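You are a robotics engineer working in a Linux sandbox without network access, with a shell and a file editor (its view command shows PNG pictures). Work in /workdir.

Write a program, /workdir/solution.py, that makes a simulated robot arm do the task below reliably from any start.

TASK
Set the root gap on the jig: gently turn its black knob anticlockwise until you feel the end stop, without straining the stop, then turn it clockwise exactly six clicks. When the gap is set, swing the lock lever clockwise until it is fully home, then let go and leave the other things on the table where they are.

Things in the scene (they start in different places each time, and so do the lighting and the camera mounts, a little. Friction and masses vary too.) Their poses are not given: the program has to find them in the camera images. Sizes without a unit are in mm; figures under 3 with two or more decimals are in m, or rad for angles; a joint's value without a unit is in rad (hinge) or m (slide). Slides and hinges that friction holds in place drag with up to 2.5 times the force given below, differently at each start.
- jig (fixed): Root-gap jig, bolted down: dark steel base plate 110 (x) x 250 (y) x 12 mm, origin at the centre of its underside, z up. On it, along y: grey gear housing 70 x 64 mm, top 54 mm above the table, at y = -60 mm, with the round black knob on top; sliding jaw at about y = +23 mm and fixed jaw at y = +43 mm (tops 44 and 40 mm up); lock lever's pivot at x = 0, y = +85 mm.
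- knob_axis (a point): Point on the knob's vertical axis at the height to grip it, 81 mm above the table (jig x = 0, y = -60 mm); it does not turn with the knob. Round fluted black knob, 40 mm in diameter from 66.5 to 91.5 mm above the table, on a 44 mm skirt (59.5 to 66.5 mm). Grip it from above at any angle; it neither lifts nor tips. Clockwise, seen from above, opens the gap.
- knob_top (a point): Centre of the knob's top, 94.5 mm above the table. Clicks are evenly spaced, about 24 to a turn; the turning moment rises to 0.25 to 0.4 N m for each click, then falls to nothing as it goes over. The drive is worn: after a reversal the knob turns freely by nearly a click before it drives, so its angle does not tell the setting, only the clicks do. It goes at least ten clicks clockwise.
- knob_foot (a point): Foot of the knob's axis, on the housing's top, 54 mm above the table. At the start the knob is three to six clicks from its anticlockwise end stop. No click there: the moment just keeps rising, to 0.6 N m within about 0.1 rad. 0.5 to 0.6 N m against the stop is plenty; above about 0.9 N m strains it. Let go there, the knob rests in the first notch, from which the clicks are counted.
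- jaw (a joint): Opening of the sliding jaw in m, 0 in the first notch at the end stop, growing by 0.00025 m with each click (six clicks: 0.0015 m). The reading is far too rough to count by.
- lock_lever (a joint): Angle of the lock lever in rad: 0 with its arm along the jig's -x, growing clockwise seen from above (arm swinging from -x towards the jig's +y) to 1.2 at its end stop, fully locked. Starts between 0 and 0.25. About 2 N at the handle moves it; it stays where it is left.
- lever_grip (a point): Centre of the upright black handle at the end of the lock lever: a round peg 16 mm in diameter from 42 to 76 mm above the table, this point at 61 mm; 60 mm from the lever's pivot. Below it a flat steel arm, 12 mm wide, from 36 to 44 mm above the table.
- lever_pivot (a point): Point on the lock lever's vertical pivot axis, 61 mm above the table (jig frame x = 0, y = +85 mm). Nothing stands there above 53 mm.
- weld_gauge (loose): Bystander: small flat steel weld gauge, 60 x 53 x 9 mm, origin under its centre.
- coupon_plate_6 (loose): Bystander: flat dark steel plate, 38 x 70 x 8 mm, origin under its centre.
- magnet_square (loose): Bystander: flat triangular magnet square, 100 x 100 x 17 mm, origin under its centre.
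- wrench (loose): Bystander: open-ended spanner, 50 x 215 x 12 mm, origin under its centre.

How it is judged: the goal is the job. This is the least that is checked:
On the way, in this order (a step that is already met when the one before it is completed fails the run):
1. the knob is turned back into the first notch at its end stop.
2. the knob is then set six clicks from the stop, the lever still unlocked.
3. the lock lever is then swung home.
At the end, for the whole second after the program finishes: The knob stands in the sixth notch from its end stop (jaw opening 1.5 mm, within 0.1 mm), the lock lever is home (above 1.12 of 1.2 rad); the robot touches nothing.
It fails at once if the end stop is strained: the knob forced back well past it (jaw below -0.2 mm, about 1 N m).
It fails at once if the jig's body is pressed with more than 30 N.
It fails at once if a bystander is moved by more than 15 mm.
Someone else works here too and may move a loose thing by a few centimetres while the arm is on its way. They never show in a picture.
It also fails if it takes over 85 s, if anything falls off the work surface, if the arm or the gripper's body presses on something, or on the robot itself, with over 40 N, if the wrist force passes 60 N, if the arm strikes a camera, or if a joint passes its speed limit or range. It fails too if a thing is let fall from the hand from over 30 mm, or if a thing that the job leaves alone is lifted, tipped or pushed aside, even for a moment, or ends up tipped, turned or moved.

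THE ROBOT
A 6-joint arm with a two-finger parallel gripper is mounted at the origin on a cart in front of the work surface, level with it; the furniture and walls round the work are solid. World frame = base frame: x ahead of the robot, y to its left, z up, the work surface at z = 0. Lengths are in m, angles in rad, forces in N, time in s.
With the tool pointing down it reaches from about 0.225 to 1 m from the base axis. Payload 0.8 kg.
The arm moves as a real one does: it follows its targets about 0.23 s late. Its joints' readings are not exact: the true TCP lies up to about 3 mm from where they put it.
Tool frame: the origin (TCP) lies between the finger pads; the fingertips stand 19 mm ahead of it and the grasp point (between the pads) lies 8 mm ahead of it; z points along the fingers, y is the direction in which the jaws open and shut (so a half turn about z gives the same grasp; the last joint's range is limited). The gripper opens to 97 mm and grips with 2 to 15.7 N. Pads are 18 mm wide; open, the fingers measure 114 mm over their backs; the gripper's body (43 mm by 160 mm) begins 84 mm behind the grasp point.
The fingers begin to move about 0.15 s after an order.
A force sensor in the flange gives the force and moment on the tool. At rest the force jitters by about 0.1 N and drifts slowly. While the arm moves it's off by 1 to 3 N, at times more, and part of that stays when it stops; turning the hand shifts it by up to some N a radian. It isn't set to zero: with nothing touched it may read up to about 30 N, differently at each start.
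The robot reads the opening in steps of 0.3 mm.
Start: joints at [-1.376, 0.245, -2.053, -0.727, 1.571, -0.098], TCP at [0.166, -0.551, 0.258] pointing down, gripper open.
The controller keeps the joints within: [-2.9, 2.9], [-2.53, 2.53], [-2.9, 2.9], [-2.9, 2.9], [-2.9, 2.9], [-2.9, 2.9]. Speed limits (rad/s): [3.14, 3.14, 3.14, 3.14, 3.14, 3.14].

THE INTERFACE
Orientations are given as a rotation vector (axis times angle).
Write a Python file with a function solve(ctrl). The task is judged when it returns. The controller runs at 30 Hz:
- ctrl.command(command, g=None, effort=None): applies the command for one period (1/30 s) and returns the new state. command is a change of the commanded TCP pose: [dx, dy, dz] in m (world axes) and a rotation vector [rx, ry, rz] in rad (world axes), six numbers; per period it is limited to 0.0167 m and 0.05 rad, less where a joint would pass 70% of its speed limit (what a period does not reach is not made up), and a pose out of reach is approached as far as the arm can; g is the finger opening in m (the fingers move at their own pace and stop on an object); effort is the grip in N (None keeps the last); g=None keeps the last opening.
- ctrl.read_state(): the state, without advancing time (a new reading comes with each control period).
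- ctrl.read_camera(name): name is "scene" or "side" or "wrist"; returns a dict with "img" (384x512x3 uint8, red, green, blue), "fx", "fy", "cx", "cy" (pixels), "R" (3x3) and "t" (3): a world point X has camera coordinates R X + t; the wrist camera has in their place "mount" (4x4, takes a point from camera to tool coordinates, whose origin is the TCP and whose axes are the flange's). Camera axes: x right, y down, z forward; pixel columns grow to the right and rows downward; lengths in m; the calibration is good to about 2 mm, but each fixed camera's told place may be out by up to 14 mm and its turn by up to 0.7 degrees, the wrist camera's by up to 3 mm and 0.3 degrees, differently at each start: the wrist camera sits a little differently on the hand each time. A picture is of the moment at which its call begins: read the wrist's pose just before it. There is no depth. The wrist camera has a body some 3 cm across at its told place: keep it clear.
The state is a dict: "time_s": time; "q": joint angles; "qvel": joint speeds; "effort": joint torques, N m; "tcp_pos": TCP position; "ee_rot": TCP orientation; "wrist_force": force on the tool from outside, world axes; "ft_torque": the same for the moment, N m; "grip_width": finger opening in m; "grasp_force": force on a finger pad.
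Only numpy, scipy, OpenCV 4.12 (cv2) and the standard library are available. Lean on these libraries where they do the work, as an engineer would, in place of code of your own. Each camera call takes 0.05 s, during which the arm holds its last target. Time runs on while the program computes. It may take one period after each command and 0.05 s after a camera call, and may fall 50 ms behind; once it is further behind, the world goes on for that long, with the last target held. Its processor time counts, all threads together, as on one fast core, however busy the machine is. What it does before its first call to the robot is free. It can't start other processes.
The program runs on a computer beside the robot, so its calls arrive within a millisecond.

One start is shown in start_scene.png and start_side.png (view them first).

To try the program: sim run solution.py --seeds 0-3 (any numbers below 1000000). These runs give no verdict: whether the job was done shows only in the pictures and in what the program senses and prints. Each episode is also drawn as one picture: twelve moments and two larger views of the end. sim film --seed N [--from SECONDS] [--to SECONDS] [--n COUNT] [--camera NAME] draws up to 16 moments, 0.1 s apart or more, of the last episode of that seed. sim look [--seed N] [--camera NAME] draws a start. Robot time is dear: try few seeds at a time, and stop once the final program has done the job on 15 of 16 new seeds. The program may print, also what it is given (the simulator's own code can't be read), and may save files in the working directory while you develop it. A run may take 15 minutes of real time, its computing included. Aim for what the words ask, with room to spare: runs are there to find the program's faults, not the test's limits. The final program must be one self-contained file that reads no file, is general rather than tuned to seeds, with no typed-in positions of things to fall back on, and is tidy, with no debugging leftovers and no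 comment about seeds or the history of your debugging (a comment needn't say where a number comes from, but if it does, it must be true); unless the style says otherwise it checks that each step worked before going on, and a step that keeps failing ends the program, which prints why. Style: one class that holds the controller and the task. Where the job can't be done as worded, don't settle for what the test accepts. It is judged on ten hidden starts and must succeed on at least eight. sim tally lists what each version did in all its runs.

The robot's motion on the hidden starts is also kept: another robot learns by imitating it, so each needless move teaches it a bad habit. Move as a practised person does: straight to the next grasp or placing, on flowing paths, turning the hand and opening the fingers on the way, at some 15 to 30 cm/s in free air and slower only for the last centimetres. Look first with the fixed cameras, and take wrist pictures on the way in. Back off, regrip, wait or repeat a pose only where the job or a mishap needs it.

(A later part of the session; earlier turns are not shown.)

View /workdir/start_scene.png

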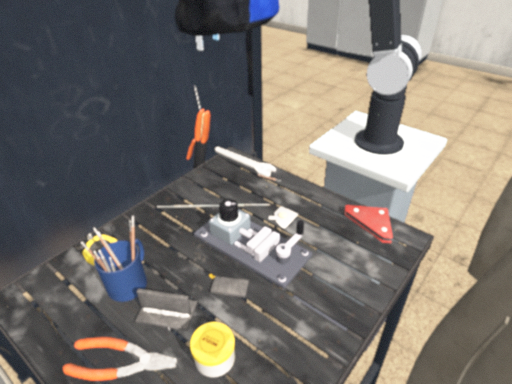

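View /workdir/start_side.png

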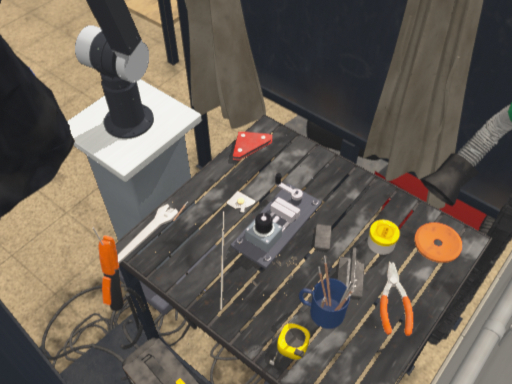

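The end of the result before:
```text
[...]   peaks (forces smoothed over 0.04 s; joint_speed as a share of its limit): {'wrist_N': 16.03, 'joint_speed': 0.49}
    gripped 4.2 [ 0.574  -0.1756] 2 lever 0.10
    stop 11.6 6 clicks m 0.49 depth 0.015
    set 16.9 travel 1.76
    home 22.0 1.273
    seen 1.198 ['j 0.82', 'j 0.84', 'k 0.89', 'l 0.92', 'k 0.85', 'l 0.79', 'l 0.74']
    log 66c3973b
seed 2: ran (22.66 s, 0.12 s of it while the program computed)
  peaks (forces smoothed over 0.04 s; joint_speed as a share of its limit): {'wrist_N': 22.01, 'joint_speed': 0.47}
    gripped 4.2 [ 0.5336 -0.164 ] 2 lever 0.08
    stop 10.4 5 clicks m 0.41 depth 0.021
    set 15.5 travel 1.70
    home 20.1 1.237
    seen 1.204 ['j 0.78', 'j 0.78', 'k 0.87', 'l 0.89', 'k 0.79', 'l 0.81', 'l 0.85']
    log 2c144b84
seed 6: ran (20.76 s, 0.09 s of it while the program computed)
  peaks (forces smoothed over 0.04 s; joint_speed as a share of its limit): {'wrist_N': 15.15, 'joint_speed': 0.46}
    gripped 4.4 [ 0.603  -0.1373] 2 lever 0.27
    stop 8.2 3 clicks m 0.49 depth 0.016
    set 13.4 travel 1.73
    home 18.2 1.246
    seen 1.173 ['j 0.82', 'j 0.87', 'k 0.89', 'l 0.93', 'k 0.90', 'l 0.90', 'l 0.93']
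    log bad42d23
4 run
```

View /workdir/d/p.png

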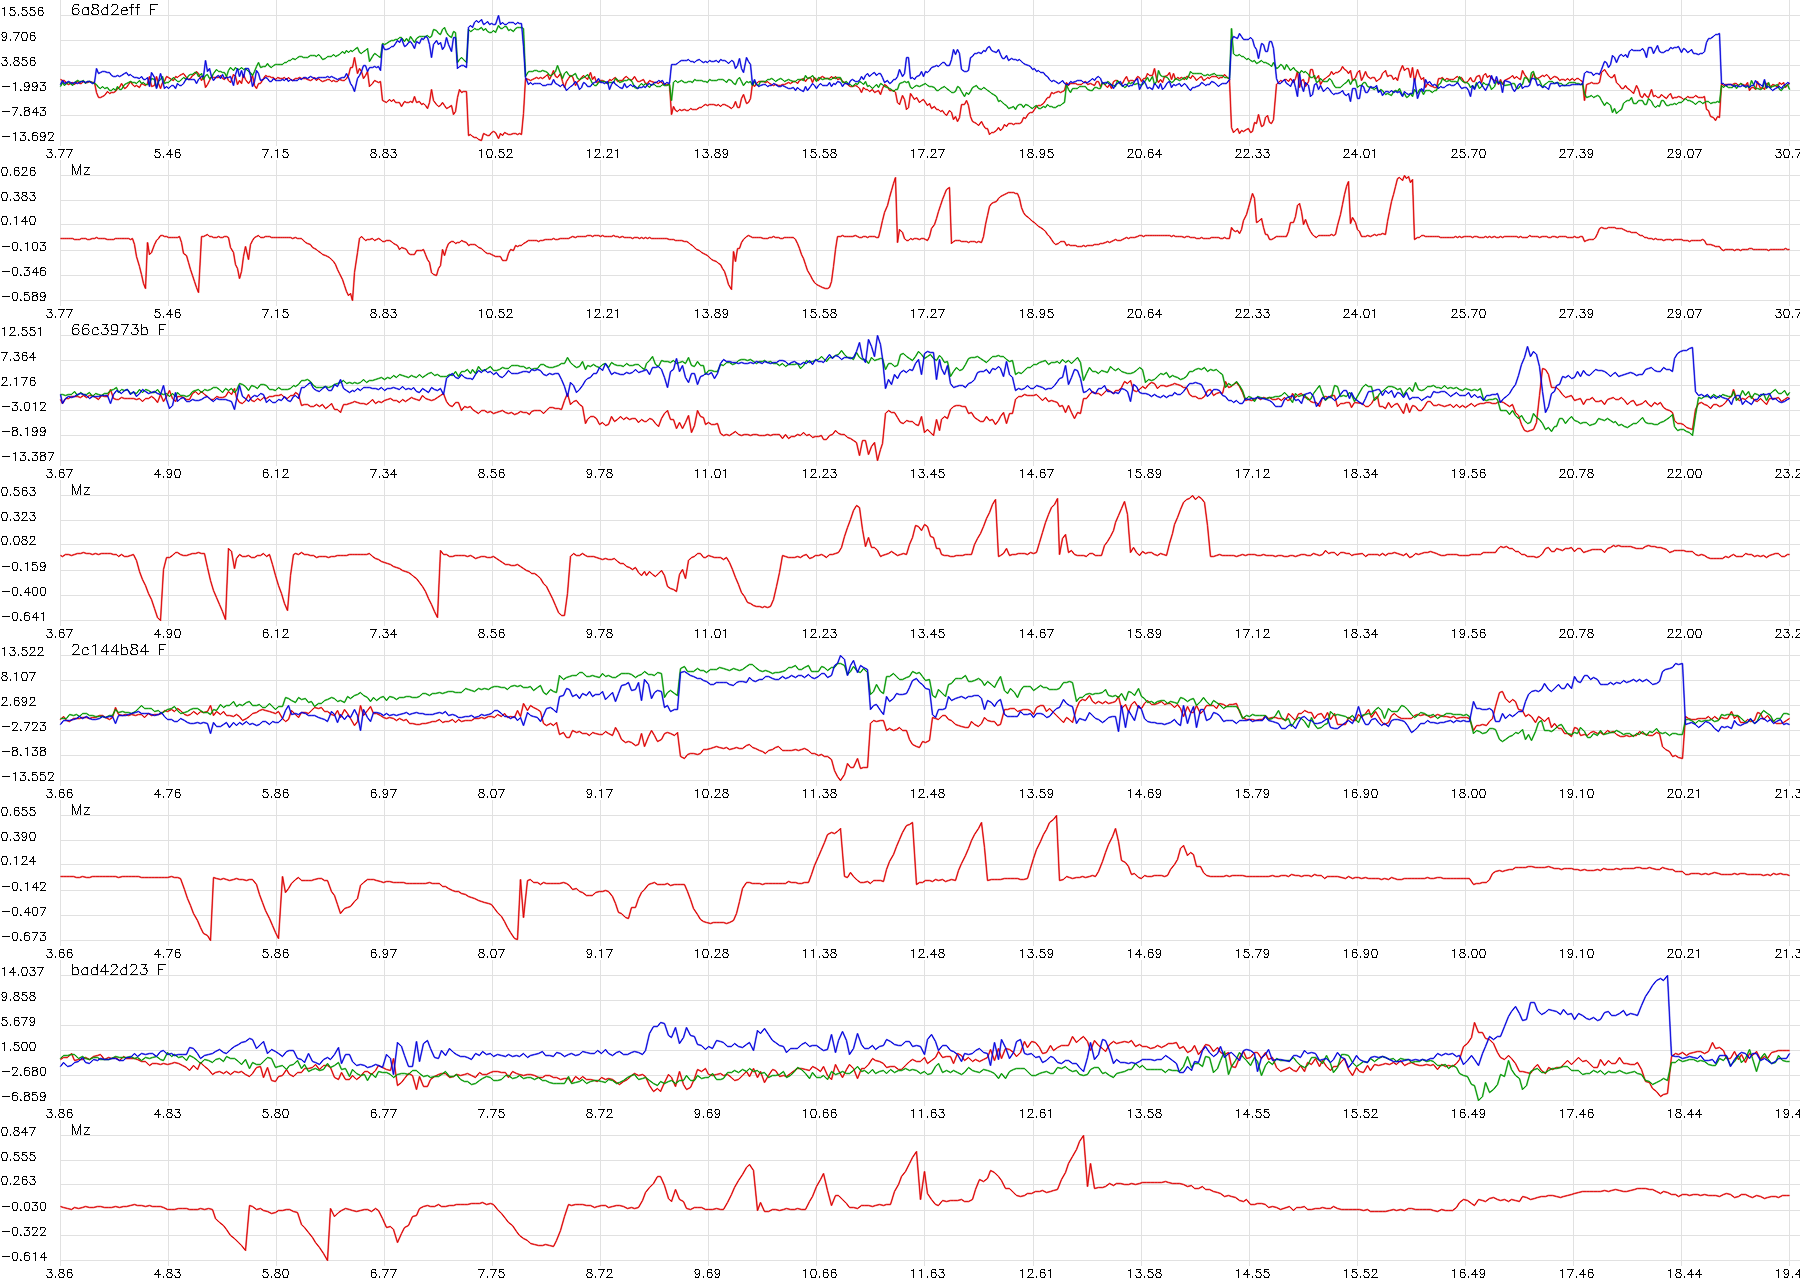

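```bash
cd /workdir; cat > c8.py <<'E'
from u import *
from solution import *
import glob,os
ims=[]
for f in sorted(glob.glob('d/????????.pkl'),key=os.path.getmtime)[::-1][:12]:
    log,pics=pickle.load(open(f,'rb'));W=[p for p in pics if p[0]=='wrist']
    if len(W)<4: continue
    print(f,[None if (e:=mount_error(c,s['grip_width'])) is None else (e*1e3).round(1) for n,s,c in W[:4]])
    if '6a8d' in f or '2c14' in f:
        for n,s,c in W[:2]:
            red,green,blue=cv2.split(cv2.GaussianBlur(c['img'],(3,3),0).astype('f4'));m=(red<.78*blue)&(2*green>red+blue)
            im=c['img'].copy();cv2.drawContours(im,cv2.findContours(m.astype('u1'),cv2.RETR_LIST,cv2.CHAIN_APPROX_NONE)[0],-1,(255,0,0),1)
            ims.append(cv2.resize(im[90:350,110:430],None,fx=2.8,fy=2.8))
cv2.imwrite('d/v.png',np.vstack([np.hstack(ims[:2]),np.hstack(ims[2:4])])[...,::-1])
E
python3 c8.py
```

View /workdir/d/v.png

```text
d/6a8d2eff.pkl [array([ 2.2,  0.8, -0.3]), None, array([0.2, 0.8, 3.7]), array([ 2.9,  0.6, -1.1])]
d/2c144b84.pkl [array([ 2.8,  0.1, -1.2]), array([ 2.6, -0. , -1.2]), array([2.1, 0.1, 0. ]), array([ 1.9, -0.2, -3.6])]
d/66c3973b.pkl [array([ 1.5, -0.9, -0.6]), array([ 1.1, -0.9,  0.2]), array([ 1.2, -1. , -0.5]), array([ 1.9, -0.9, -1.4])]
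d/bad42d23.pkl [array([ 0.4, -0.5,  1.2]), array([ 0.3, -0.5,  1.2]), array([ 0.3, -0.6,  1.2]), array([ 0.3, -0.6,  1.3])]
d/1f951033.pkl [array([-0.3,  0.4, -2.7]), array([-0.6,  0.4, -3.2]), array([-0.4,  0.4, -3.1]), array([ 0.1,  0.2, -3.6])]
d/4af0f12f.pkl [array([ 0.1, -0.9,  0.3]), array([-0.1, -0.9,  0.4]), array([-0.2, -0.9,  0.5]), array([ 0.6, -0.9,  0.4])]
d/361ad38a.pkl [array([ 0.7,  1.5, -0.2]), array([ 0.8,  1.5, -0.2]), array([0.6, 1.4, 0.7]), array([ 1.5,  1.5, -0.5])]
d/0bbcb81a.pkl [array([ 2. , -0.6, -0.3]), array([ 1.9, -0.6, -0.6]), array([ 2.2, -0.8, -0.8]), array([ 2.4, -0.7, -0.7])]
d/f335c200.pkl [array([ 0.3, -0.5,  1.5]), array([ 0.1, -0.6,  1.1]), array([ 0.6, -0.6,  1.2]), array([ 0.4, -0.7,  1. ])]
d/838fda87.pkl [array([-1.9, -0.5, -1.7]), array([-1.9, -0.3, -1.7]), array([-2. , -0.5, -2. ]), array([-1.6, -0.4, -2.5])]
```

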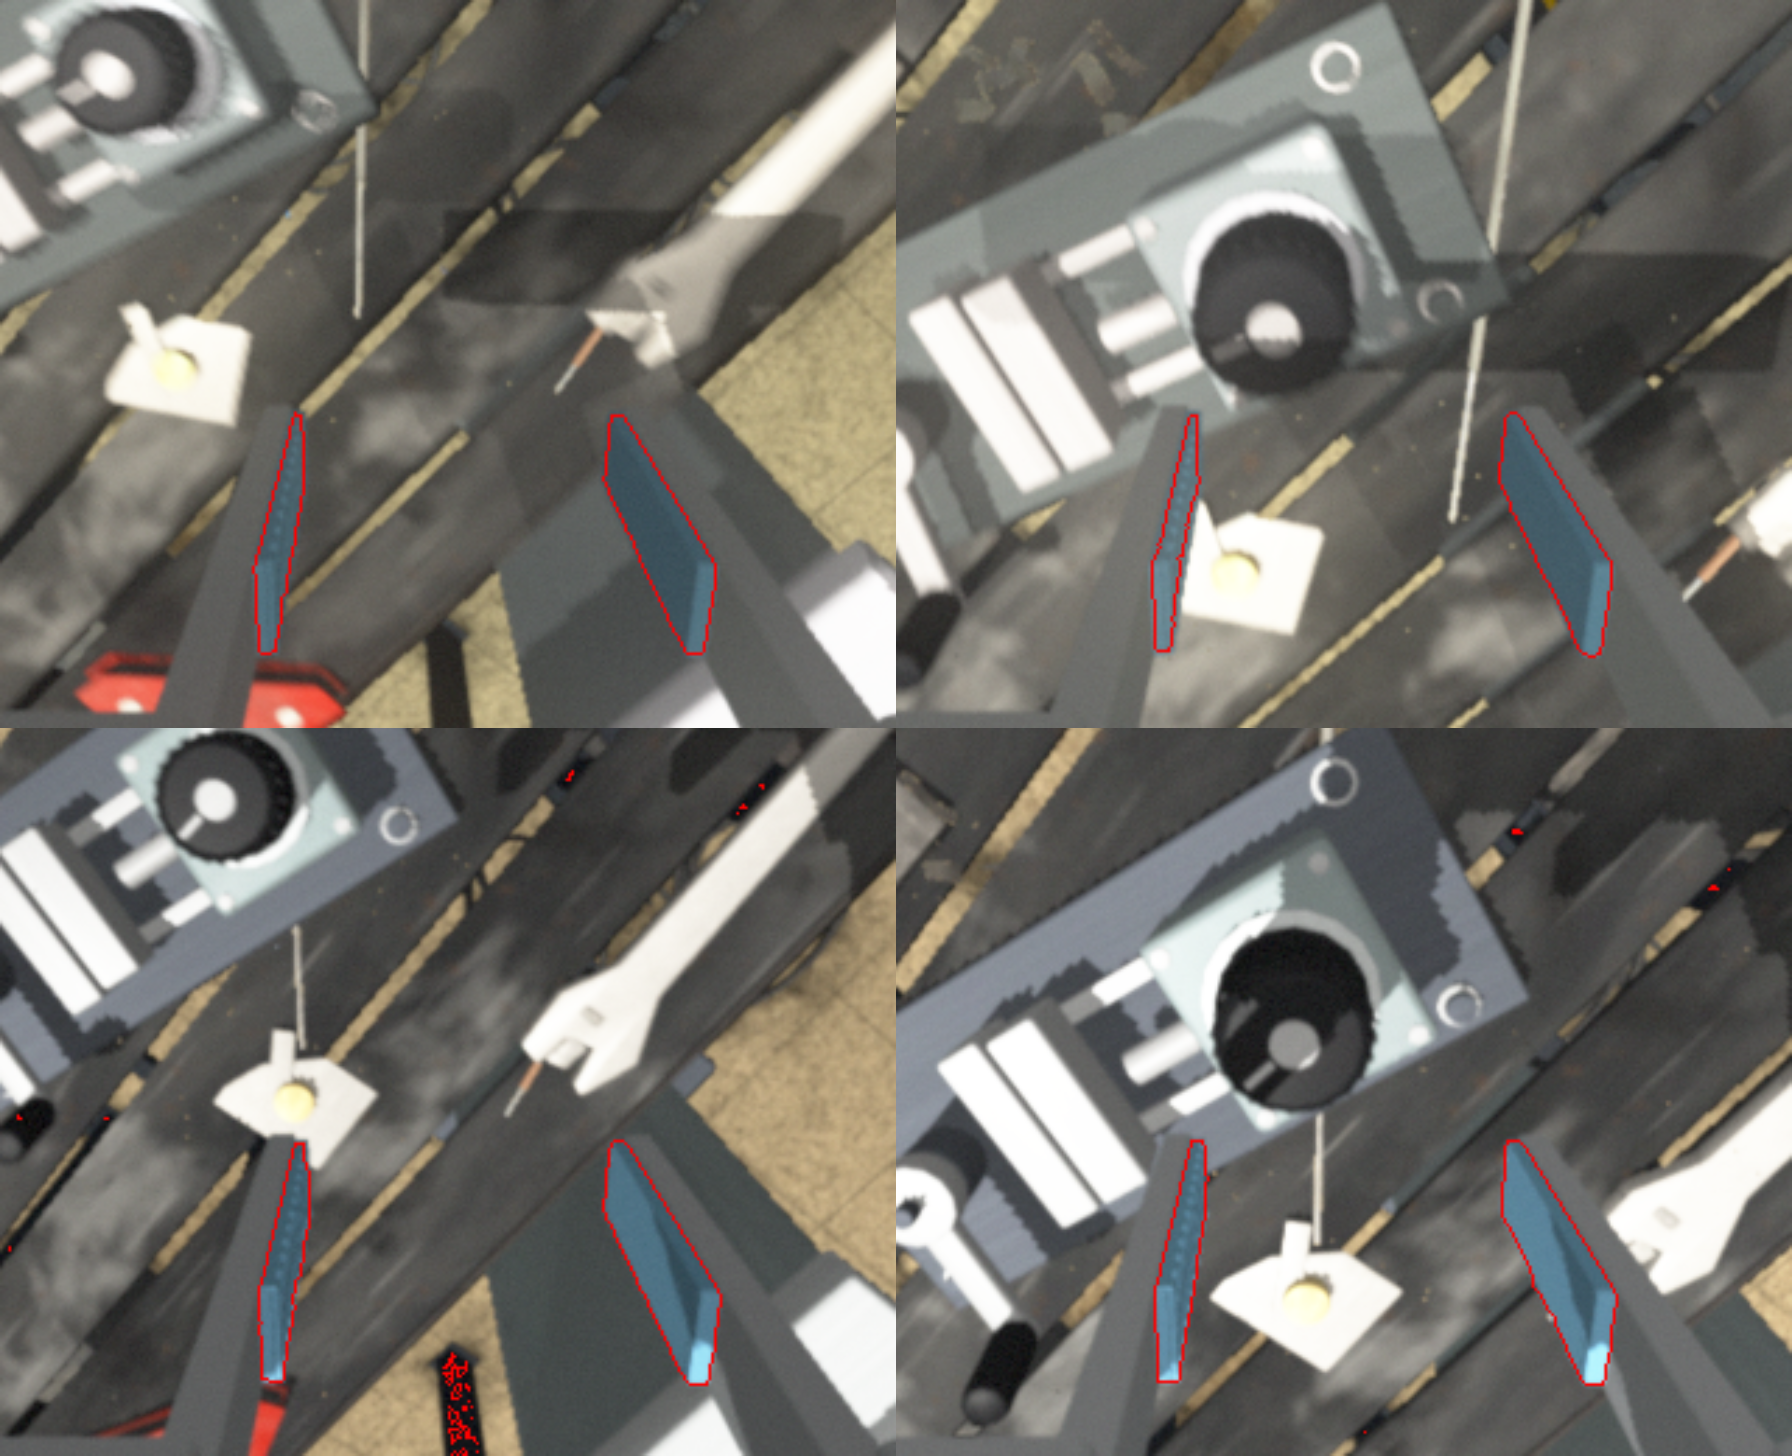

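```bash
cd /workdir; python3 - <<'E'
s=open('solution.py').read()
def rep(a,b):
    global s
    assert a in s,a
    s=s.replace(a,b)
rep('''GRASP_AHEAD = 0.008
''','''GRASP_AHEAD = 0.008
START_DROOP = np.array([-0.0001, 0.0004, -0.0008])  # The start pose's reading less its target.
''')
rep('np.r_[self.state["tcp_pos"], self.yaw]\n        self.opening','np.r_[self.state["tcp_pos"] - START_DROOP, self.yaw]\n        self.opening')
rep('0.0945, 0.081, 0.040','0.0945, 0.082, 0.040')
rep('0.8 < pad.sum() / cv2.contourArea(expected) < 1.2','0.7 < pad.sum() / cv2.contourArea(expected) < 1.3')
rep('''        def goal():
            # A hair short: the knob can draw the arm on much more easily than push it back.
            return np.r_[self.knob - 0.001 * heading(outward), KNOB_GRIP_Z + GRASP_AHEAD, yaw]
''','''        def goal(short=0.002):
            # Always a little short: the arm goes on, or is drawn on, more easily than back.
            return np.r_[self.knob - short * heading(outward), KNOB_GRIP_Z + GRASP_AHEAD, yaw]
''')
rep('''        def last_look():
            self.look_at_knob(self.wrist_view(calibrate=True))''','''        def look():
            self.look_at_knob(self.wrist_view(calibrate=True))''')
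rep('''        self.glide(points, goal, [(0.11, first_look), (0.02, last_look)])
        self.settle()
''','''        self.glide(points, goal, [(0.11, first_look), (0.03, look)])
        self.settle(0.003)
        look()  # Almost at rest, so free of the blur that misplaces the knob in the others.
        self.step(goal(short=0.0005))
        self.hold(0.1)
''')
rep('def settle(self):','def settle(self, within=0.002):')
rep('self.target[:3]) < 0.002:','self.target[:3]) < within:')
open('solution.py','w').write(s)
E
cat solution.py dbg.py wrap.py > dev.py; sim run dev.py --seeds 100,103,2,0 | tee out.txt | grep -v -e drawn -e printed -e End -e Turned -e 'Lever home'; python3 pl2.py $(grep ' log ' out.txt | awk '{print $2}')
```

View /workdir/d/p.png

```text
seed 100: ran (24.45 s, 0.1 s of it while the program computed)
  peaks (forces smoothed over 0.04 s; joint_speed as a share of its limit): {'wrist_N': 15.15, 'joint_speed': 0.45}
    gripped 4.4 [ 0.577  -0.1182] 3 lever 0.21
    stop 12.6 6 clicks m 0.49 depth 0.016
    set 17.9 travel 1.76
    home 21.9 1.206
    seen 1.208 ['j 0.82', 'j 0.82', 'k 0.85', 'l 0.91', 'k 0.87', 'k 0.84', 'l 0.86', 'l 0.82']
    log 6a8d2eff
seed 103: ran (24.37 s, 0.12 s of it while the program computed)
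  peaks (forces smoothed over 0.04 s; joint_speed as a share of its limit): {'wrist_N': 13.56, 'joint_speed': 0.49}
    gripped 4.3 [ 0.5733 -0.1754] 3 lever 0.09
    stop 11.7 6 clicks m 0.56 depth 0.021
    set 16.9 travel 1.70
    home 21.8 1.269
    seen 1.198 ['j 0.82', 'j 0.84', 'k 0.89', 'l 0.92', 'k 0.91', 'k 0.83', 'l 0.77', 'l 0.74']
    log 66c3973b
seed 2: ran (22.86 s, 0.11 s of it while the program computed)
  peaks (forces smoothed over 0.04 s; joint_speed as a share of its limit): {'wrist_N': 15.97, 'joint_speed': 0.47}
    gripped 4.3 [ 0.5331 -0.1635] 3 lever 0.07
    stop 10.8 5 clicks m 0.48 depth 0.016
    set 16.0 travel 1.72
    home 20.3 1.219
    seen 1.211 ['j 0.78', 'j 0.78', 'k 0.87', 'l 0.89', 'k 0.71', 'k 0.89', 'l 0.82', 'l 0.85']
    log 2c144b84
seed 0: ran (25.18 s, 0.1 s of it while the program computed)
  peaks (forces smoothed over 0.04 s; joint_speed as a share of its limit): {'wrist_N': 12.71, 'joint_speed': 0.48}
    gripped 4.4 [ 0.6042 -0.1486] 3 lever 0.18
    stop 13.1 6 clicks m 0.52 depth 0.012
    set 18.3 travel 1.73
    home 22.6 1.221
    seen 1.181 ['j 0.86', 'j 0.87', 'k 0.89', 'l 0.92', 'k 0.88', 'k 0.81', 'l 0.79', 'l 0.76']
    log 0cce21f3
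4 run
```

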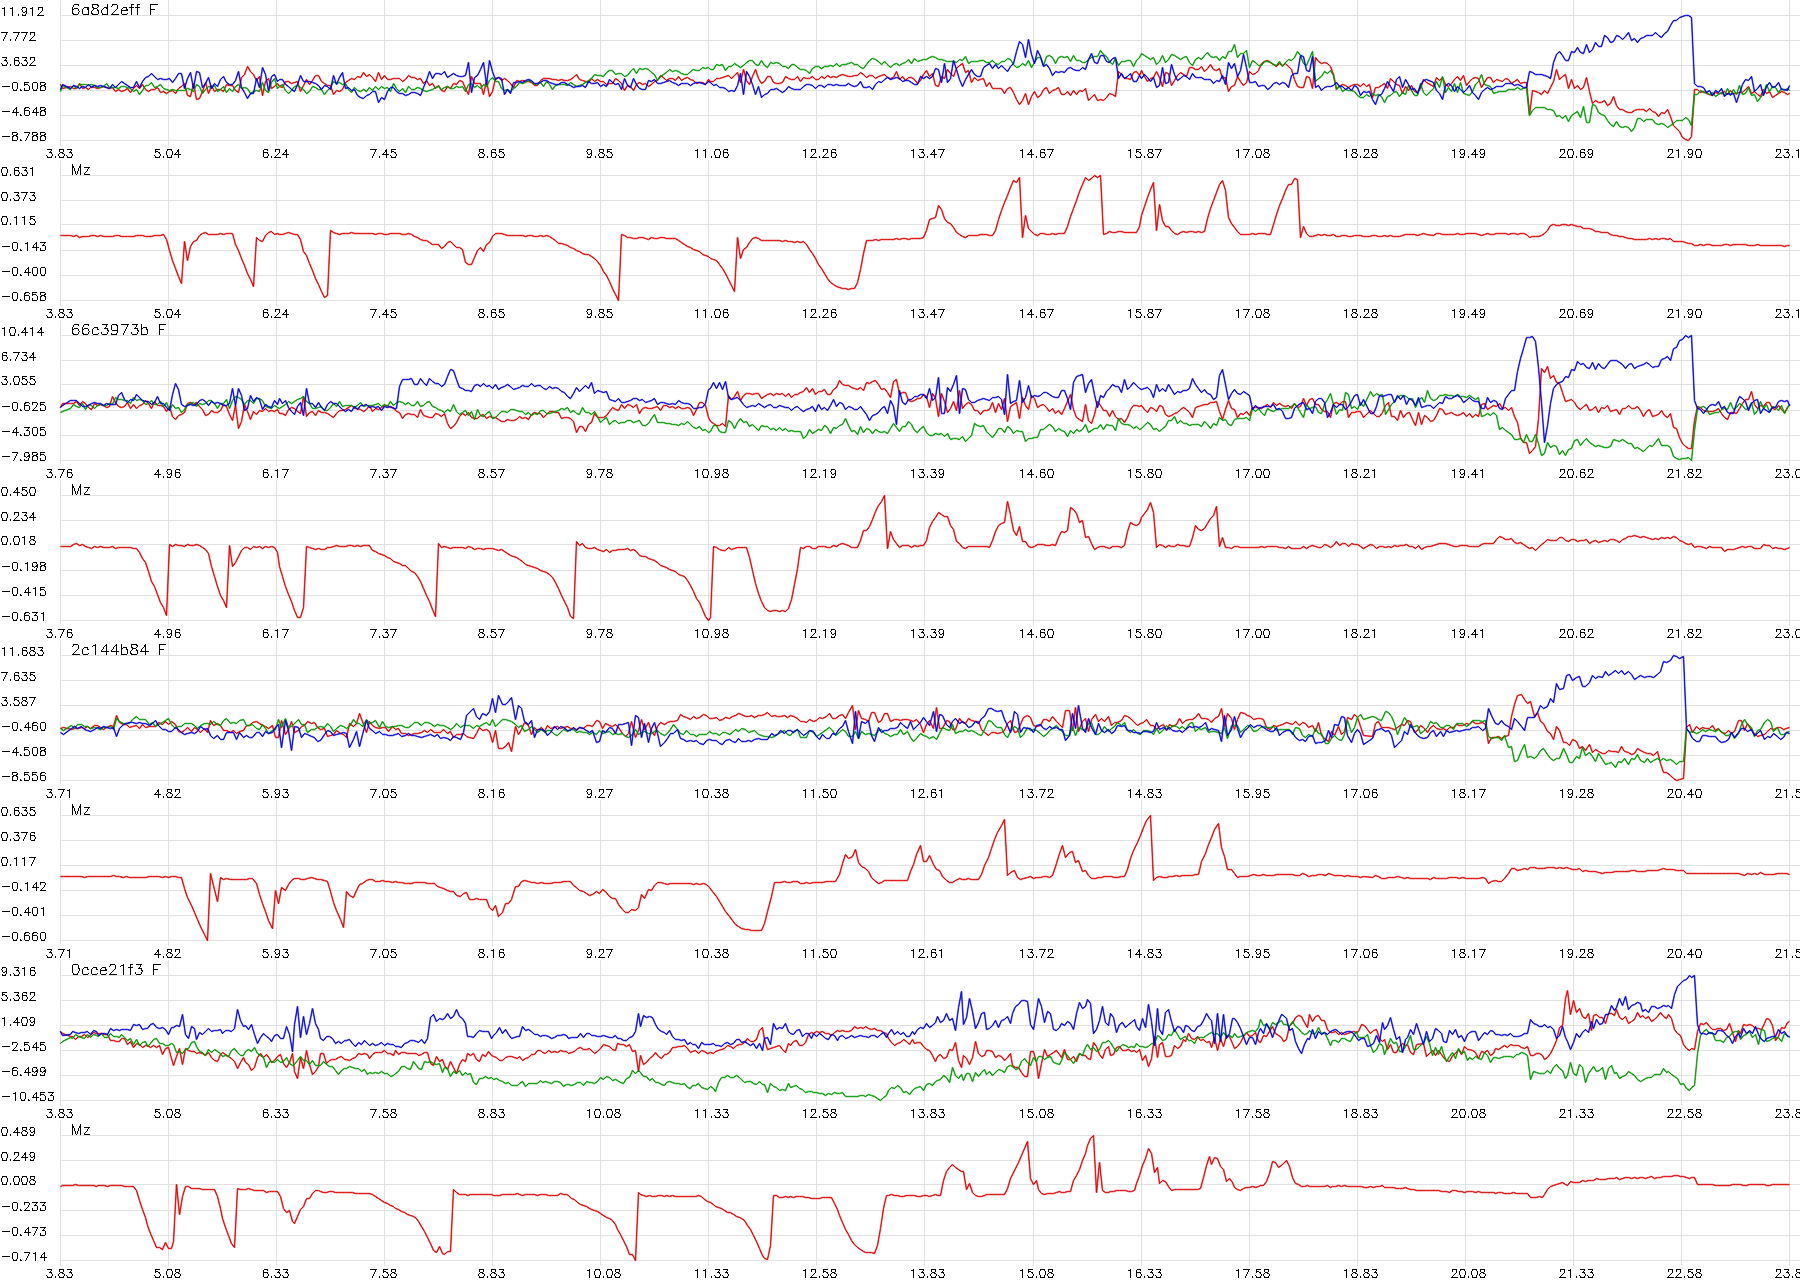

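```bash
cd /workdir; sed -n 1,36p solution.py; sim run solution.py --seeds 2000-2007 | grep -v -e printed
```

```text
"""Set the jig's root gap six clicks from its end stop, then swing the lock lever home."""
from collections import namedtuple
from itertools import product

import cv2
import numpy as np
from scipy.interpolate import BPoly
from scipy.optimize import least_squares
from scipy.spatial.transform import Rotation

cv2.setNumThreads(1)

DT = 1 / 30
UP = np.array([0.0, 0.0, 1.0, 0.0])  # A pose is (x, y, z, yaw), the tool pointing down.

# The hand (m, N, N m).
GRASP_AHEAD = 0.008
START_DROOP = np.array([-0.0001, 0.0004, -0.0008])  # The start pose's reading less its target.
PAD_X, PAD_THICKNESS, PAD_Z = (-0.0082, 0.0082), 0.003, (-0.0331, 0.017)  # Blue part, as seen.
FIRM_GRIP, LIGHT_GRIP, SLACK_GRIP = 15.7, 7.0, 2.5
LAST_JOINT_FRICTION = 0.24

# The jig, in its own frame (m, rad).
KNOB, PIVOT = np.array([0.0, -0.060]), np.array([0.0, 0.085])
KNOB_TOP, KNOB_GRIP_Z, KNOB_DIAMETER = 0.0945, 0.082, 0.040
LEVER_TOP, LEVER_LENGTH, LEVER_TRAVEL, LEVER_LOCKED = 0.044, 0.060, 1.2, 1.14
PEG_GRIP_Z, PEG_DIAMETER = 0.062, 0.016
TABLE_SHADE = 70

# Turning the knob (rad, rad/s, N m).
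CLICKS, FEWEST_TO_STOP, MOST_TO_STOP = 6, 3, 6
PITCH = 2 * np.pi / 24
ANTICLOCKWISE, CLOCKWISE = 1, -1
TURN_RATE, CREEP_RATE = 0.35, 0.06
FREE_MOMENT, LOADED_MOMENT, STOP_MOMENT, MOST_MOMENT = 0.06, 0.10, 0.52, 0.80
# A click that sticks can need as much moment as the stop, so the two are told apart by stiffness.
seed 2000: ran (23.13 s, 0.05 s of it while the program computed)
  peaks (forces smoothed over 0.04 s; joint_speed as a share of its limit): {'wrist_N': 17.85, 'joint_speed': 0.46}
    End stop felt after 5 clicks, at 0.48 N m.
    Turned 6 clicks clockwise (1.73 rad).
    Lever home, seen at 1.20 rad.
seed 2001: ran (21.93 s, 0.08 s of it while the program computed)
  peaks (forces smoothed over 0.04 s; joint_speed as a share of its limit): {'wrist_N': 11.09, 'joint_speed': 0.48}
    End stop felt after 4 clicks, at 0.55 N m.
    Turned 6 clicks clockwise (1.71 rad).
    Lever home, seen at 1.20 rad.
seed 2002: ran (22.15 s, 0.1 s of it while the program computed)
  peaks (forces smoothed over 0.04 s; joint_speed as a share of its limit): {'wrist_N': 16.08, 'joint_speed': 0.46}
    End stop felt after 5 clicks, at 0.45 N m.
    Turned 6 clicks clockwise (1.79 rad).
    Lever home, seen at 1.21 rad.
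seed 2003: ran (23.02 s, 0.1 s of it while the program computed)
  peaks (forces smoothed over 0.04 s; joint_speed as a share of its limit): {'wrist_N': 16.92, 'joint_speed': 0.46}
    End stop felt after 5 clicks, at 0.56 N m.
    Turned 6 clicks clockwise (1.70 rad).
    Lever home, seen at 1.20 rad.
seed 2004: ran (20.44 s, 0.06 s of it while the program computed)
  peaks (forces smoothed over 0.04 s; joint_speed as a share of its limit): {'wrist_N': 17.17, 'joint_speed': 0.47}
    End stop felt after 3 clicks, at 0.50 N m.
    Turned 6 clicks clockwise (1.73 rad).
    Lever home, seen at 1.17 rad.
seed 2005: ran (22.13 s, 0.12 s of it while the program computed)
  peaks (forces smoothed over 0.04 s; joint_speed as a share of its limit): {'wrist_N': 13.39, 'joint_speed': 0.49}
    End stop felt after 4 clicks, at 0.51 N m.
    Turned 6 clicks clockwise (1.73 rad).
    Lever home, seen at 1.20 rad.
seed 2006: ran (21.95 s, 0.1 s of it while the program computed)
  peaks (forces smoothed over 0.04 s; joint_speed as a share of its limit): {'wrist_N': 14.07, 'joint_speed': 0.48}
    End stop felt after 4 clicks, at 0.49 N m.
    Turned 6 clicks clockwise (1.73 rad).
    Lever home, seen at 1.20 rad.
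seed 2007: ran (23.0 s, 0.12 s of it while the program computed)
  peaks (forces smoothed over 0.04 s; joint_speed as a share of its limit): {'wrist_N': 13.21, 'joint_speed': 0.49}
    End stop felt after 5 clicks, at 0.50 N m.
    Turned 6 clicks clockwise (1.70 rad).
    Lever home, seen at 1.20 rad.
seed 2000 drawn, picture: /workdir/pics/film_60_2000.png
seed 2001 drawn, picture: /workdir/pics/film_60_2001.png
seed 2002 drawn, picture: /workdir/pics/film_60_2002.png
seed 2003 drawn, picture: /workdir/pics/film_60_2003.png
seed 2004 drawn, picture: /workdir/pics/film_60_2004.png
seed 2005 drawn, picture: /workdir/pics/film_60_2005.png
seed 2006 drawn, picture: /workdir/pics/film_60_2006.png
seed 2007 drawn, picture: /workdir/pics/film_60_2007.png
8 run
```

```bash
cd /workdir; sim run solution.py --seeds 2008-2015 | grep -v -e printed -e drawn; sim tally | tail -6; sim film --seed 2004 --from 13 --to 20.4 --n 16 --camera side
```

View /workdir/pics/film_60_2004.png

```text
seed 2008: ran (24.86 s, 0.07 s of it while the program computed)
  peaks (forces smoothed over 0.04 s; joint_speed as a share of its limit): {'wrist_N': 15.43, 'joint_speed': 0.49}
    End stop felt after 6 clicks, at 0.56 N m.
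    Turned 6 clicks clockwise (1.72 rad).
    Lever home, seen at 1.21 rad.
seed 2009: ran (21.49 s, 0.11 s of it while the program computed)
  peaks (forces smoothed over 0.04 s; joint_speed as a share of its limit): {'wrist_N': 15.45, 'joint_speed': 0.47}
    End stop felt after 4 clicks, at 0.56 N m.
    Turned 6 clicks clockwise (1.70 rad).
    Lever home, seen at 1.20 rad.
seed 2010: ran (22.92 s, 0.07 s of it while the program computed)
  peaks (forces smoothed over 0.04 s; joint_speed as a share of its limit): {'wrist_N': 16.35, 'joint_speed': 0.46}
    End stop felt after 6 clicks, at 0.54 N m.
    Turned 6 clicks clockwise (1.71 rad).
    Lever home, seen at 1.22 rad.
seed 2011: ran (22.27 s, 0.05 s of it while the program computed)
  peaks (forces smoothed over 0.04 s; joint_speed as a share of its limit): {'wrist_N': 14.23, 'joint_speed': 0.47}
    End stop felt after 5 clicks, at 0.57 N m.
    Turned 6 clicks clockwise (1.72 rad).
    Lever home, seen at 1.21 rad.
seed 2012: ran (25.71 s, 0.23 s of it while the program computed)
  peaks (forces smoothed over 0.04 s; joint_speed as a share of its limit): {'wrist_N': 15.86, 'joint_speed': 0.48}
    End stop felt after 6 clicks, at 0.43 N m.
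    Turned 6 clicks clockwise (1.68 rad).
    Lever home, seen at 1.18 rad.
seed 2013: ran (23.52 s, 0.1 s of it while the program computed)
  peaks (forces smoothed over 0.04 s; joint_speed as a share of its limit): {'wrist_N': 12.27, 'joint_speed': 0.49}
    End stop felt after 6 clicks, at 0.46 N m.
    Turned 6 clicks clockwise (1.74 rad).
    Lever home, seen at 1.16 rad.
seed 2014: ran (21.82 s, 0.1 s of it while the program computed)
  peaks (forces smoothed over 0.04 s; joint_speed as a share of its limit): {'wrist_N': 15.33, 'joint_speed': 0.47}
    End stop felt after 4 clicks, at 0.57 N m.
    Turned 6 clicks clockwise (1.75 rad).
    Lever home, seen at 1.20 rad.
seed 2015: ran (20.66 s, 0.11 s of it while the program computed)
  peaks (forces smoothed over 0.04 s; joint_speed as a share of its limit): {'wrist_N': 14.63, 'joint_speed': 0.49}
    End stop felt after 3 clicks, at 0.51 N m.
    Turned 6 clicks clockwise (1.73 rad).
    Lever home, seen at 1.18 rad.
8 run
version 13, dev.py: 2 runs, on seeds 2,4; peak wrist force 16 N, highest fall 0 mm, largest shift of a thing to be left alone 0 mm
version 14, solution.py: 6 runs, on seeds 100-105; peak wrist force 26 N, highest fall 0 mm, largest shift of a thing to be left alone 0 mm
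version 15, dev.py: 2 runs, on seeds 100,103; peak wrist force 25 N, highest fall 0 mm, largest shift of a thing to be left alone 0 mm
version 16, dev.py: 4 runs, on seeds 2,6,100,103; peak wrist force 23 N, highest fall 0 mm, largest shift of a thing to be left alone 0 mm
version 17, dev.py: 4 runs, on seeds 0,2,100,103; peak wrist force 16 N, highest fall 0 mm, largest shift of a thing to be left alone 0 mm
version 18, solution.py as it stands: 16 runs, on seeds 2000-2015; peak wrist force 18 N, highest fall 0 mm, largest shift of a thing to be left alone 0 mm
picture: /workdir/pics/part_2_2004.png
```

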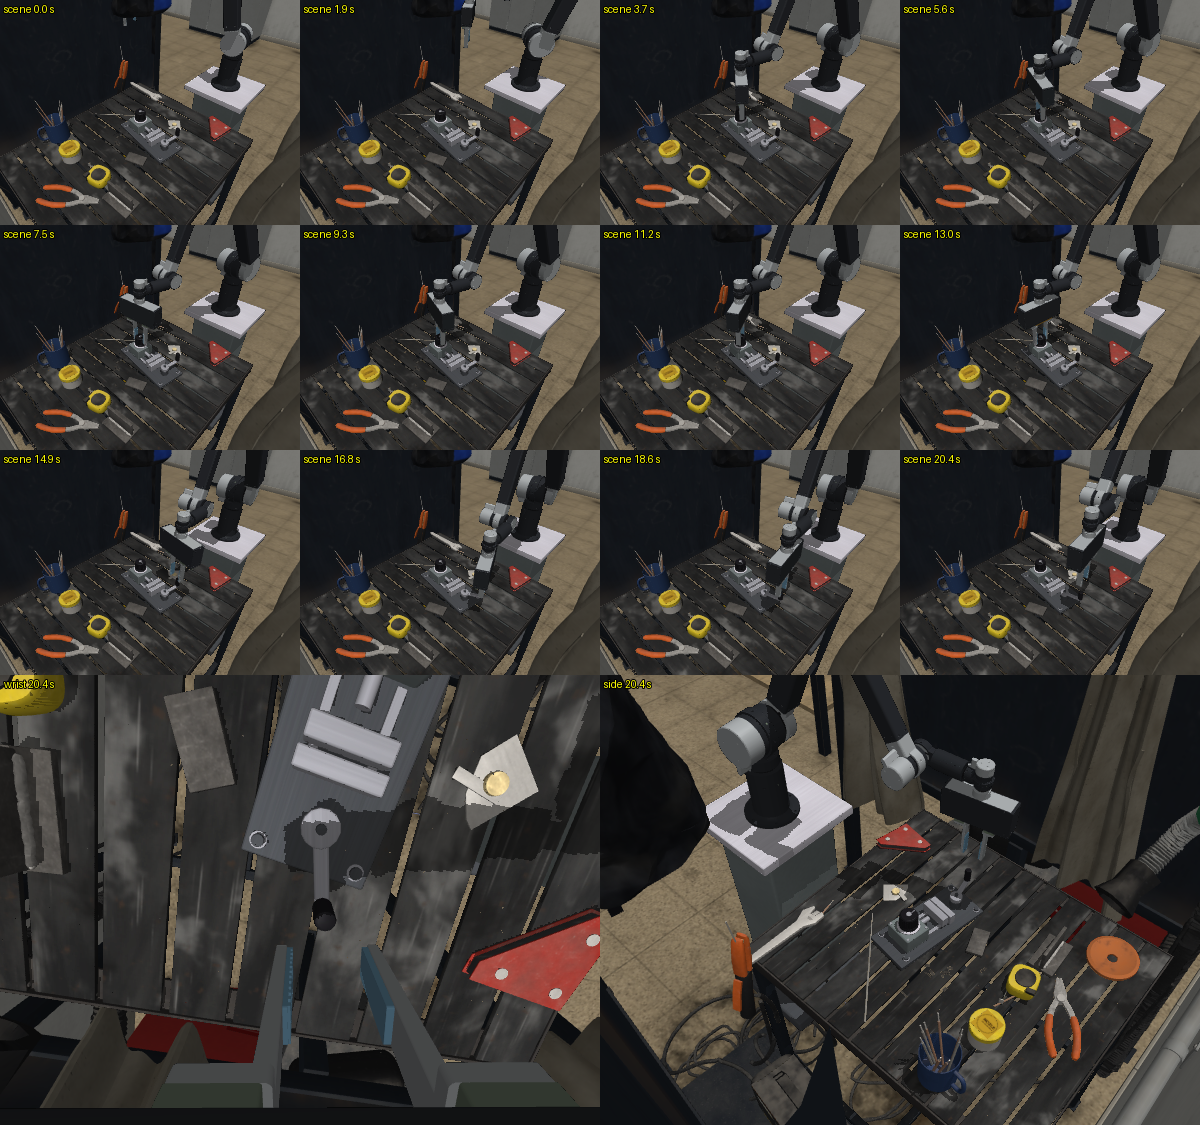

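```bash
cd /workdir; python3 - <<'E'
import cv2,glob,numpy as np
o=[]
for s in (2013,2004,2003,2010):
    im=cv2.imread(sorted(glob.glob(f'pics/film_*_{s}.png'))[-1])[675:975,200:440]
    im=cv2.resize((255*(im/255.)**.6).astype('u1'),None,fx=2,fy=2,interpolation=cv2.INTER_CUBIC);cv2.putText(im,str(s),(5,25),0,.8,(0,255,255),2);o.append(im)
cv2.imwrite('d/v.png',np.hstack(o))
E
grep -n -i -e seed -e 'open(' -e pickle solution.py; grep -c '^class ' solution.py; sim tally | head -12
```

View /workdir/d/v.png

```text
1
versions 1-6: 11 runs
version 7, dev.py: 2 runs, on seeds 1-2; peak wrist force 22 N, highest fall 0 mm, largest shift of a thing to be left alone 0 mm
version 8, dev.py: 5 runs, on seeds 2,4-7; peak wrist force 1 N, highest fall 0 mm, largest shift of a thing to be left alone 0 mm
version 9, dev.py: 6 runs, on seeds 0,2,4-7; peak wrist force 57 N, highest fall 0 mm, largest shift of a thing to be left alone 0 mm
version 10, dev.py: 3 runs, on seeds 0,2,5; peak wrist force 36 N, highest fall 0 mm, largest shift of a thing to be left alone 0 mm
version 11, dev.py: 5 runs, on seeds 0,2,6,8-9; peak wrist force 21 N, highest fall 0 mm, largest shift of a thing to be left alone 0 mm
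version 12, dev.py: 2 runs, on seeds 2,9; peak wrist force 16 N, highest fall 0 mm, largest shift of a thing to be left alone 0 mm
version 13, dev.py: 2 runs, on seeds 2,4; peak wrist force 16 N, highest fall 0 mm, largest shift of a thing to be left alone 0 mm
version 14, solution.py: 6 runs, on seeds 100-105; peak wrist force 26 N, highest fall 0 mm, largest shift of a thing to be left alone 0 mm
version 15, dev.py: 2 runs, on seeds 100,103; peak wrist force 25 N, highest fall 0 mm, largest shift of a thing to be left alone 0 mm
version 16, dev.py: 4 runs, on seeds 2,6,100,103; peak wrist force 23 N, highest fall 0 mm, largest shift of a thing to be left alone 0 mm
version 17, dev.py: 4 runs, on seeds 0,2,100,103; peak wrist force 16 N, highest fall 0 mm, largest shift of a thing to be left alone 0 mm
```

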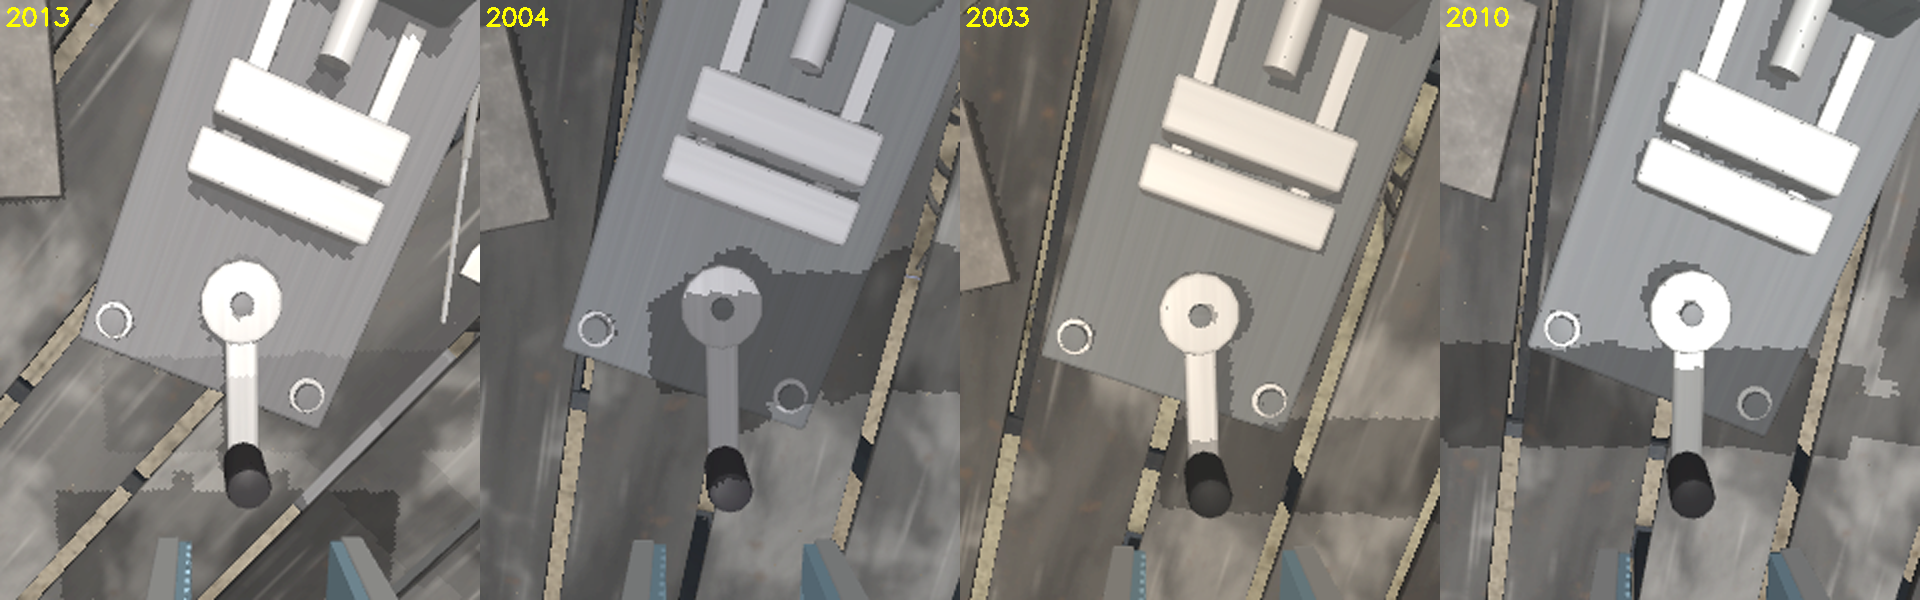

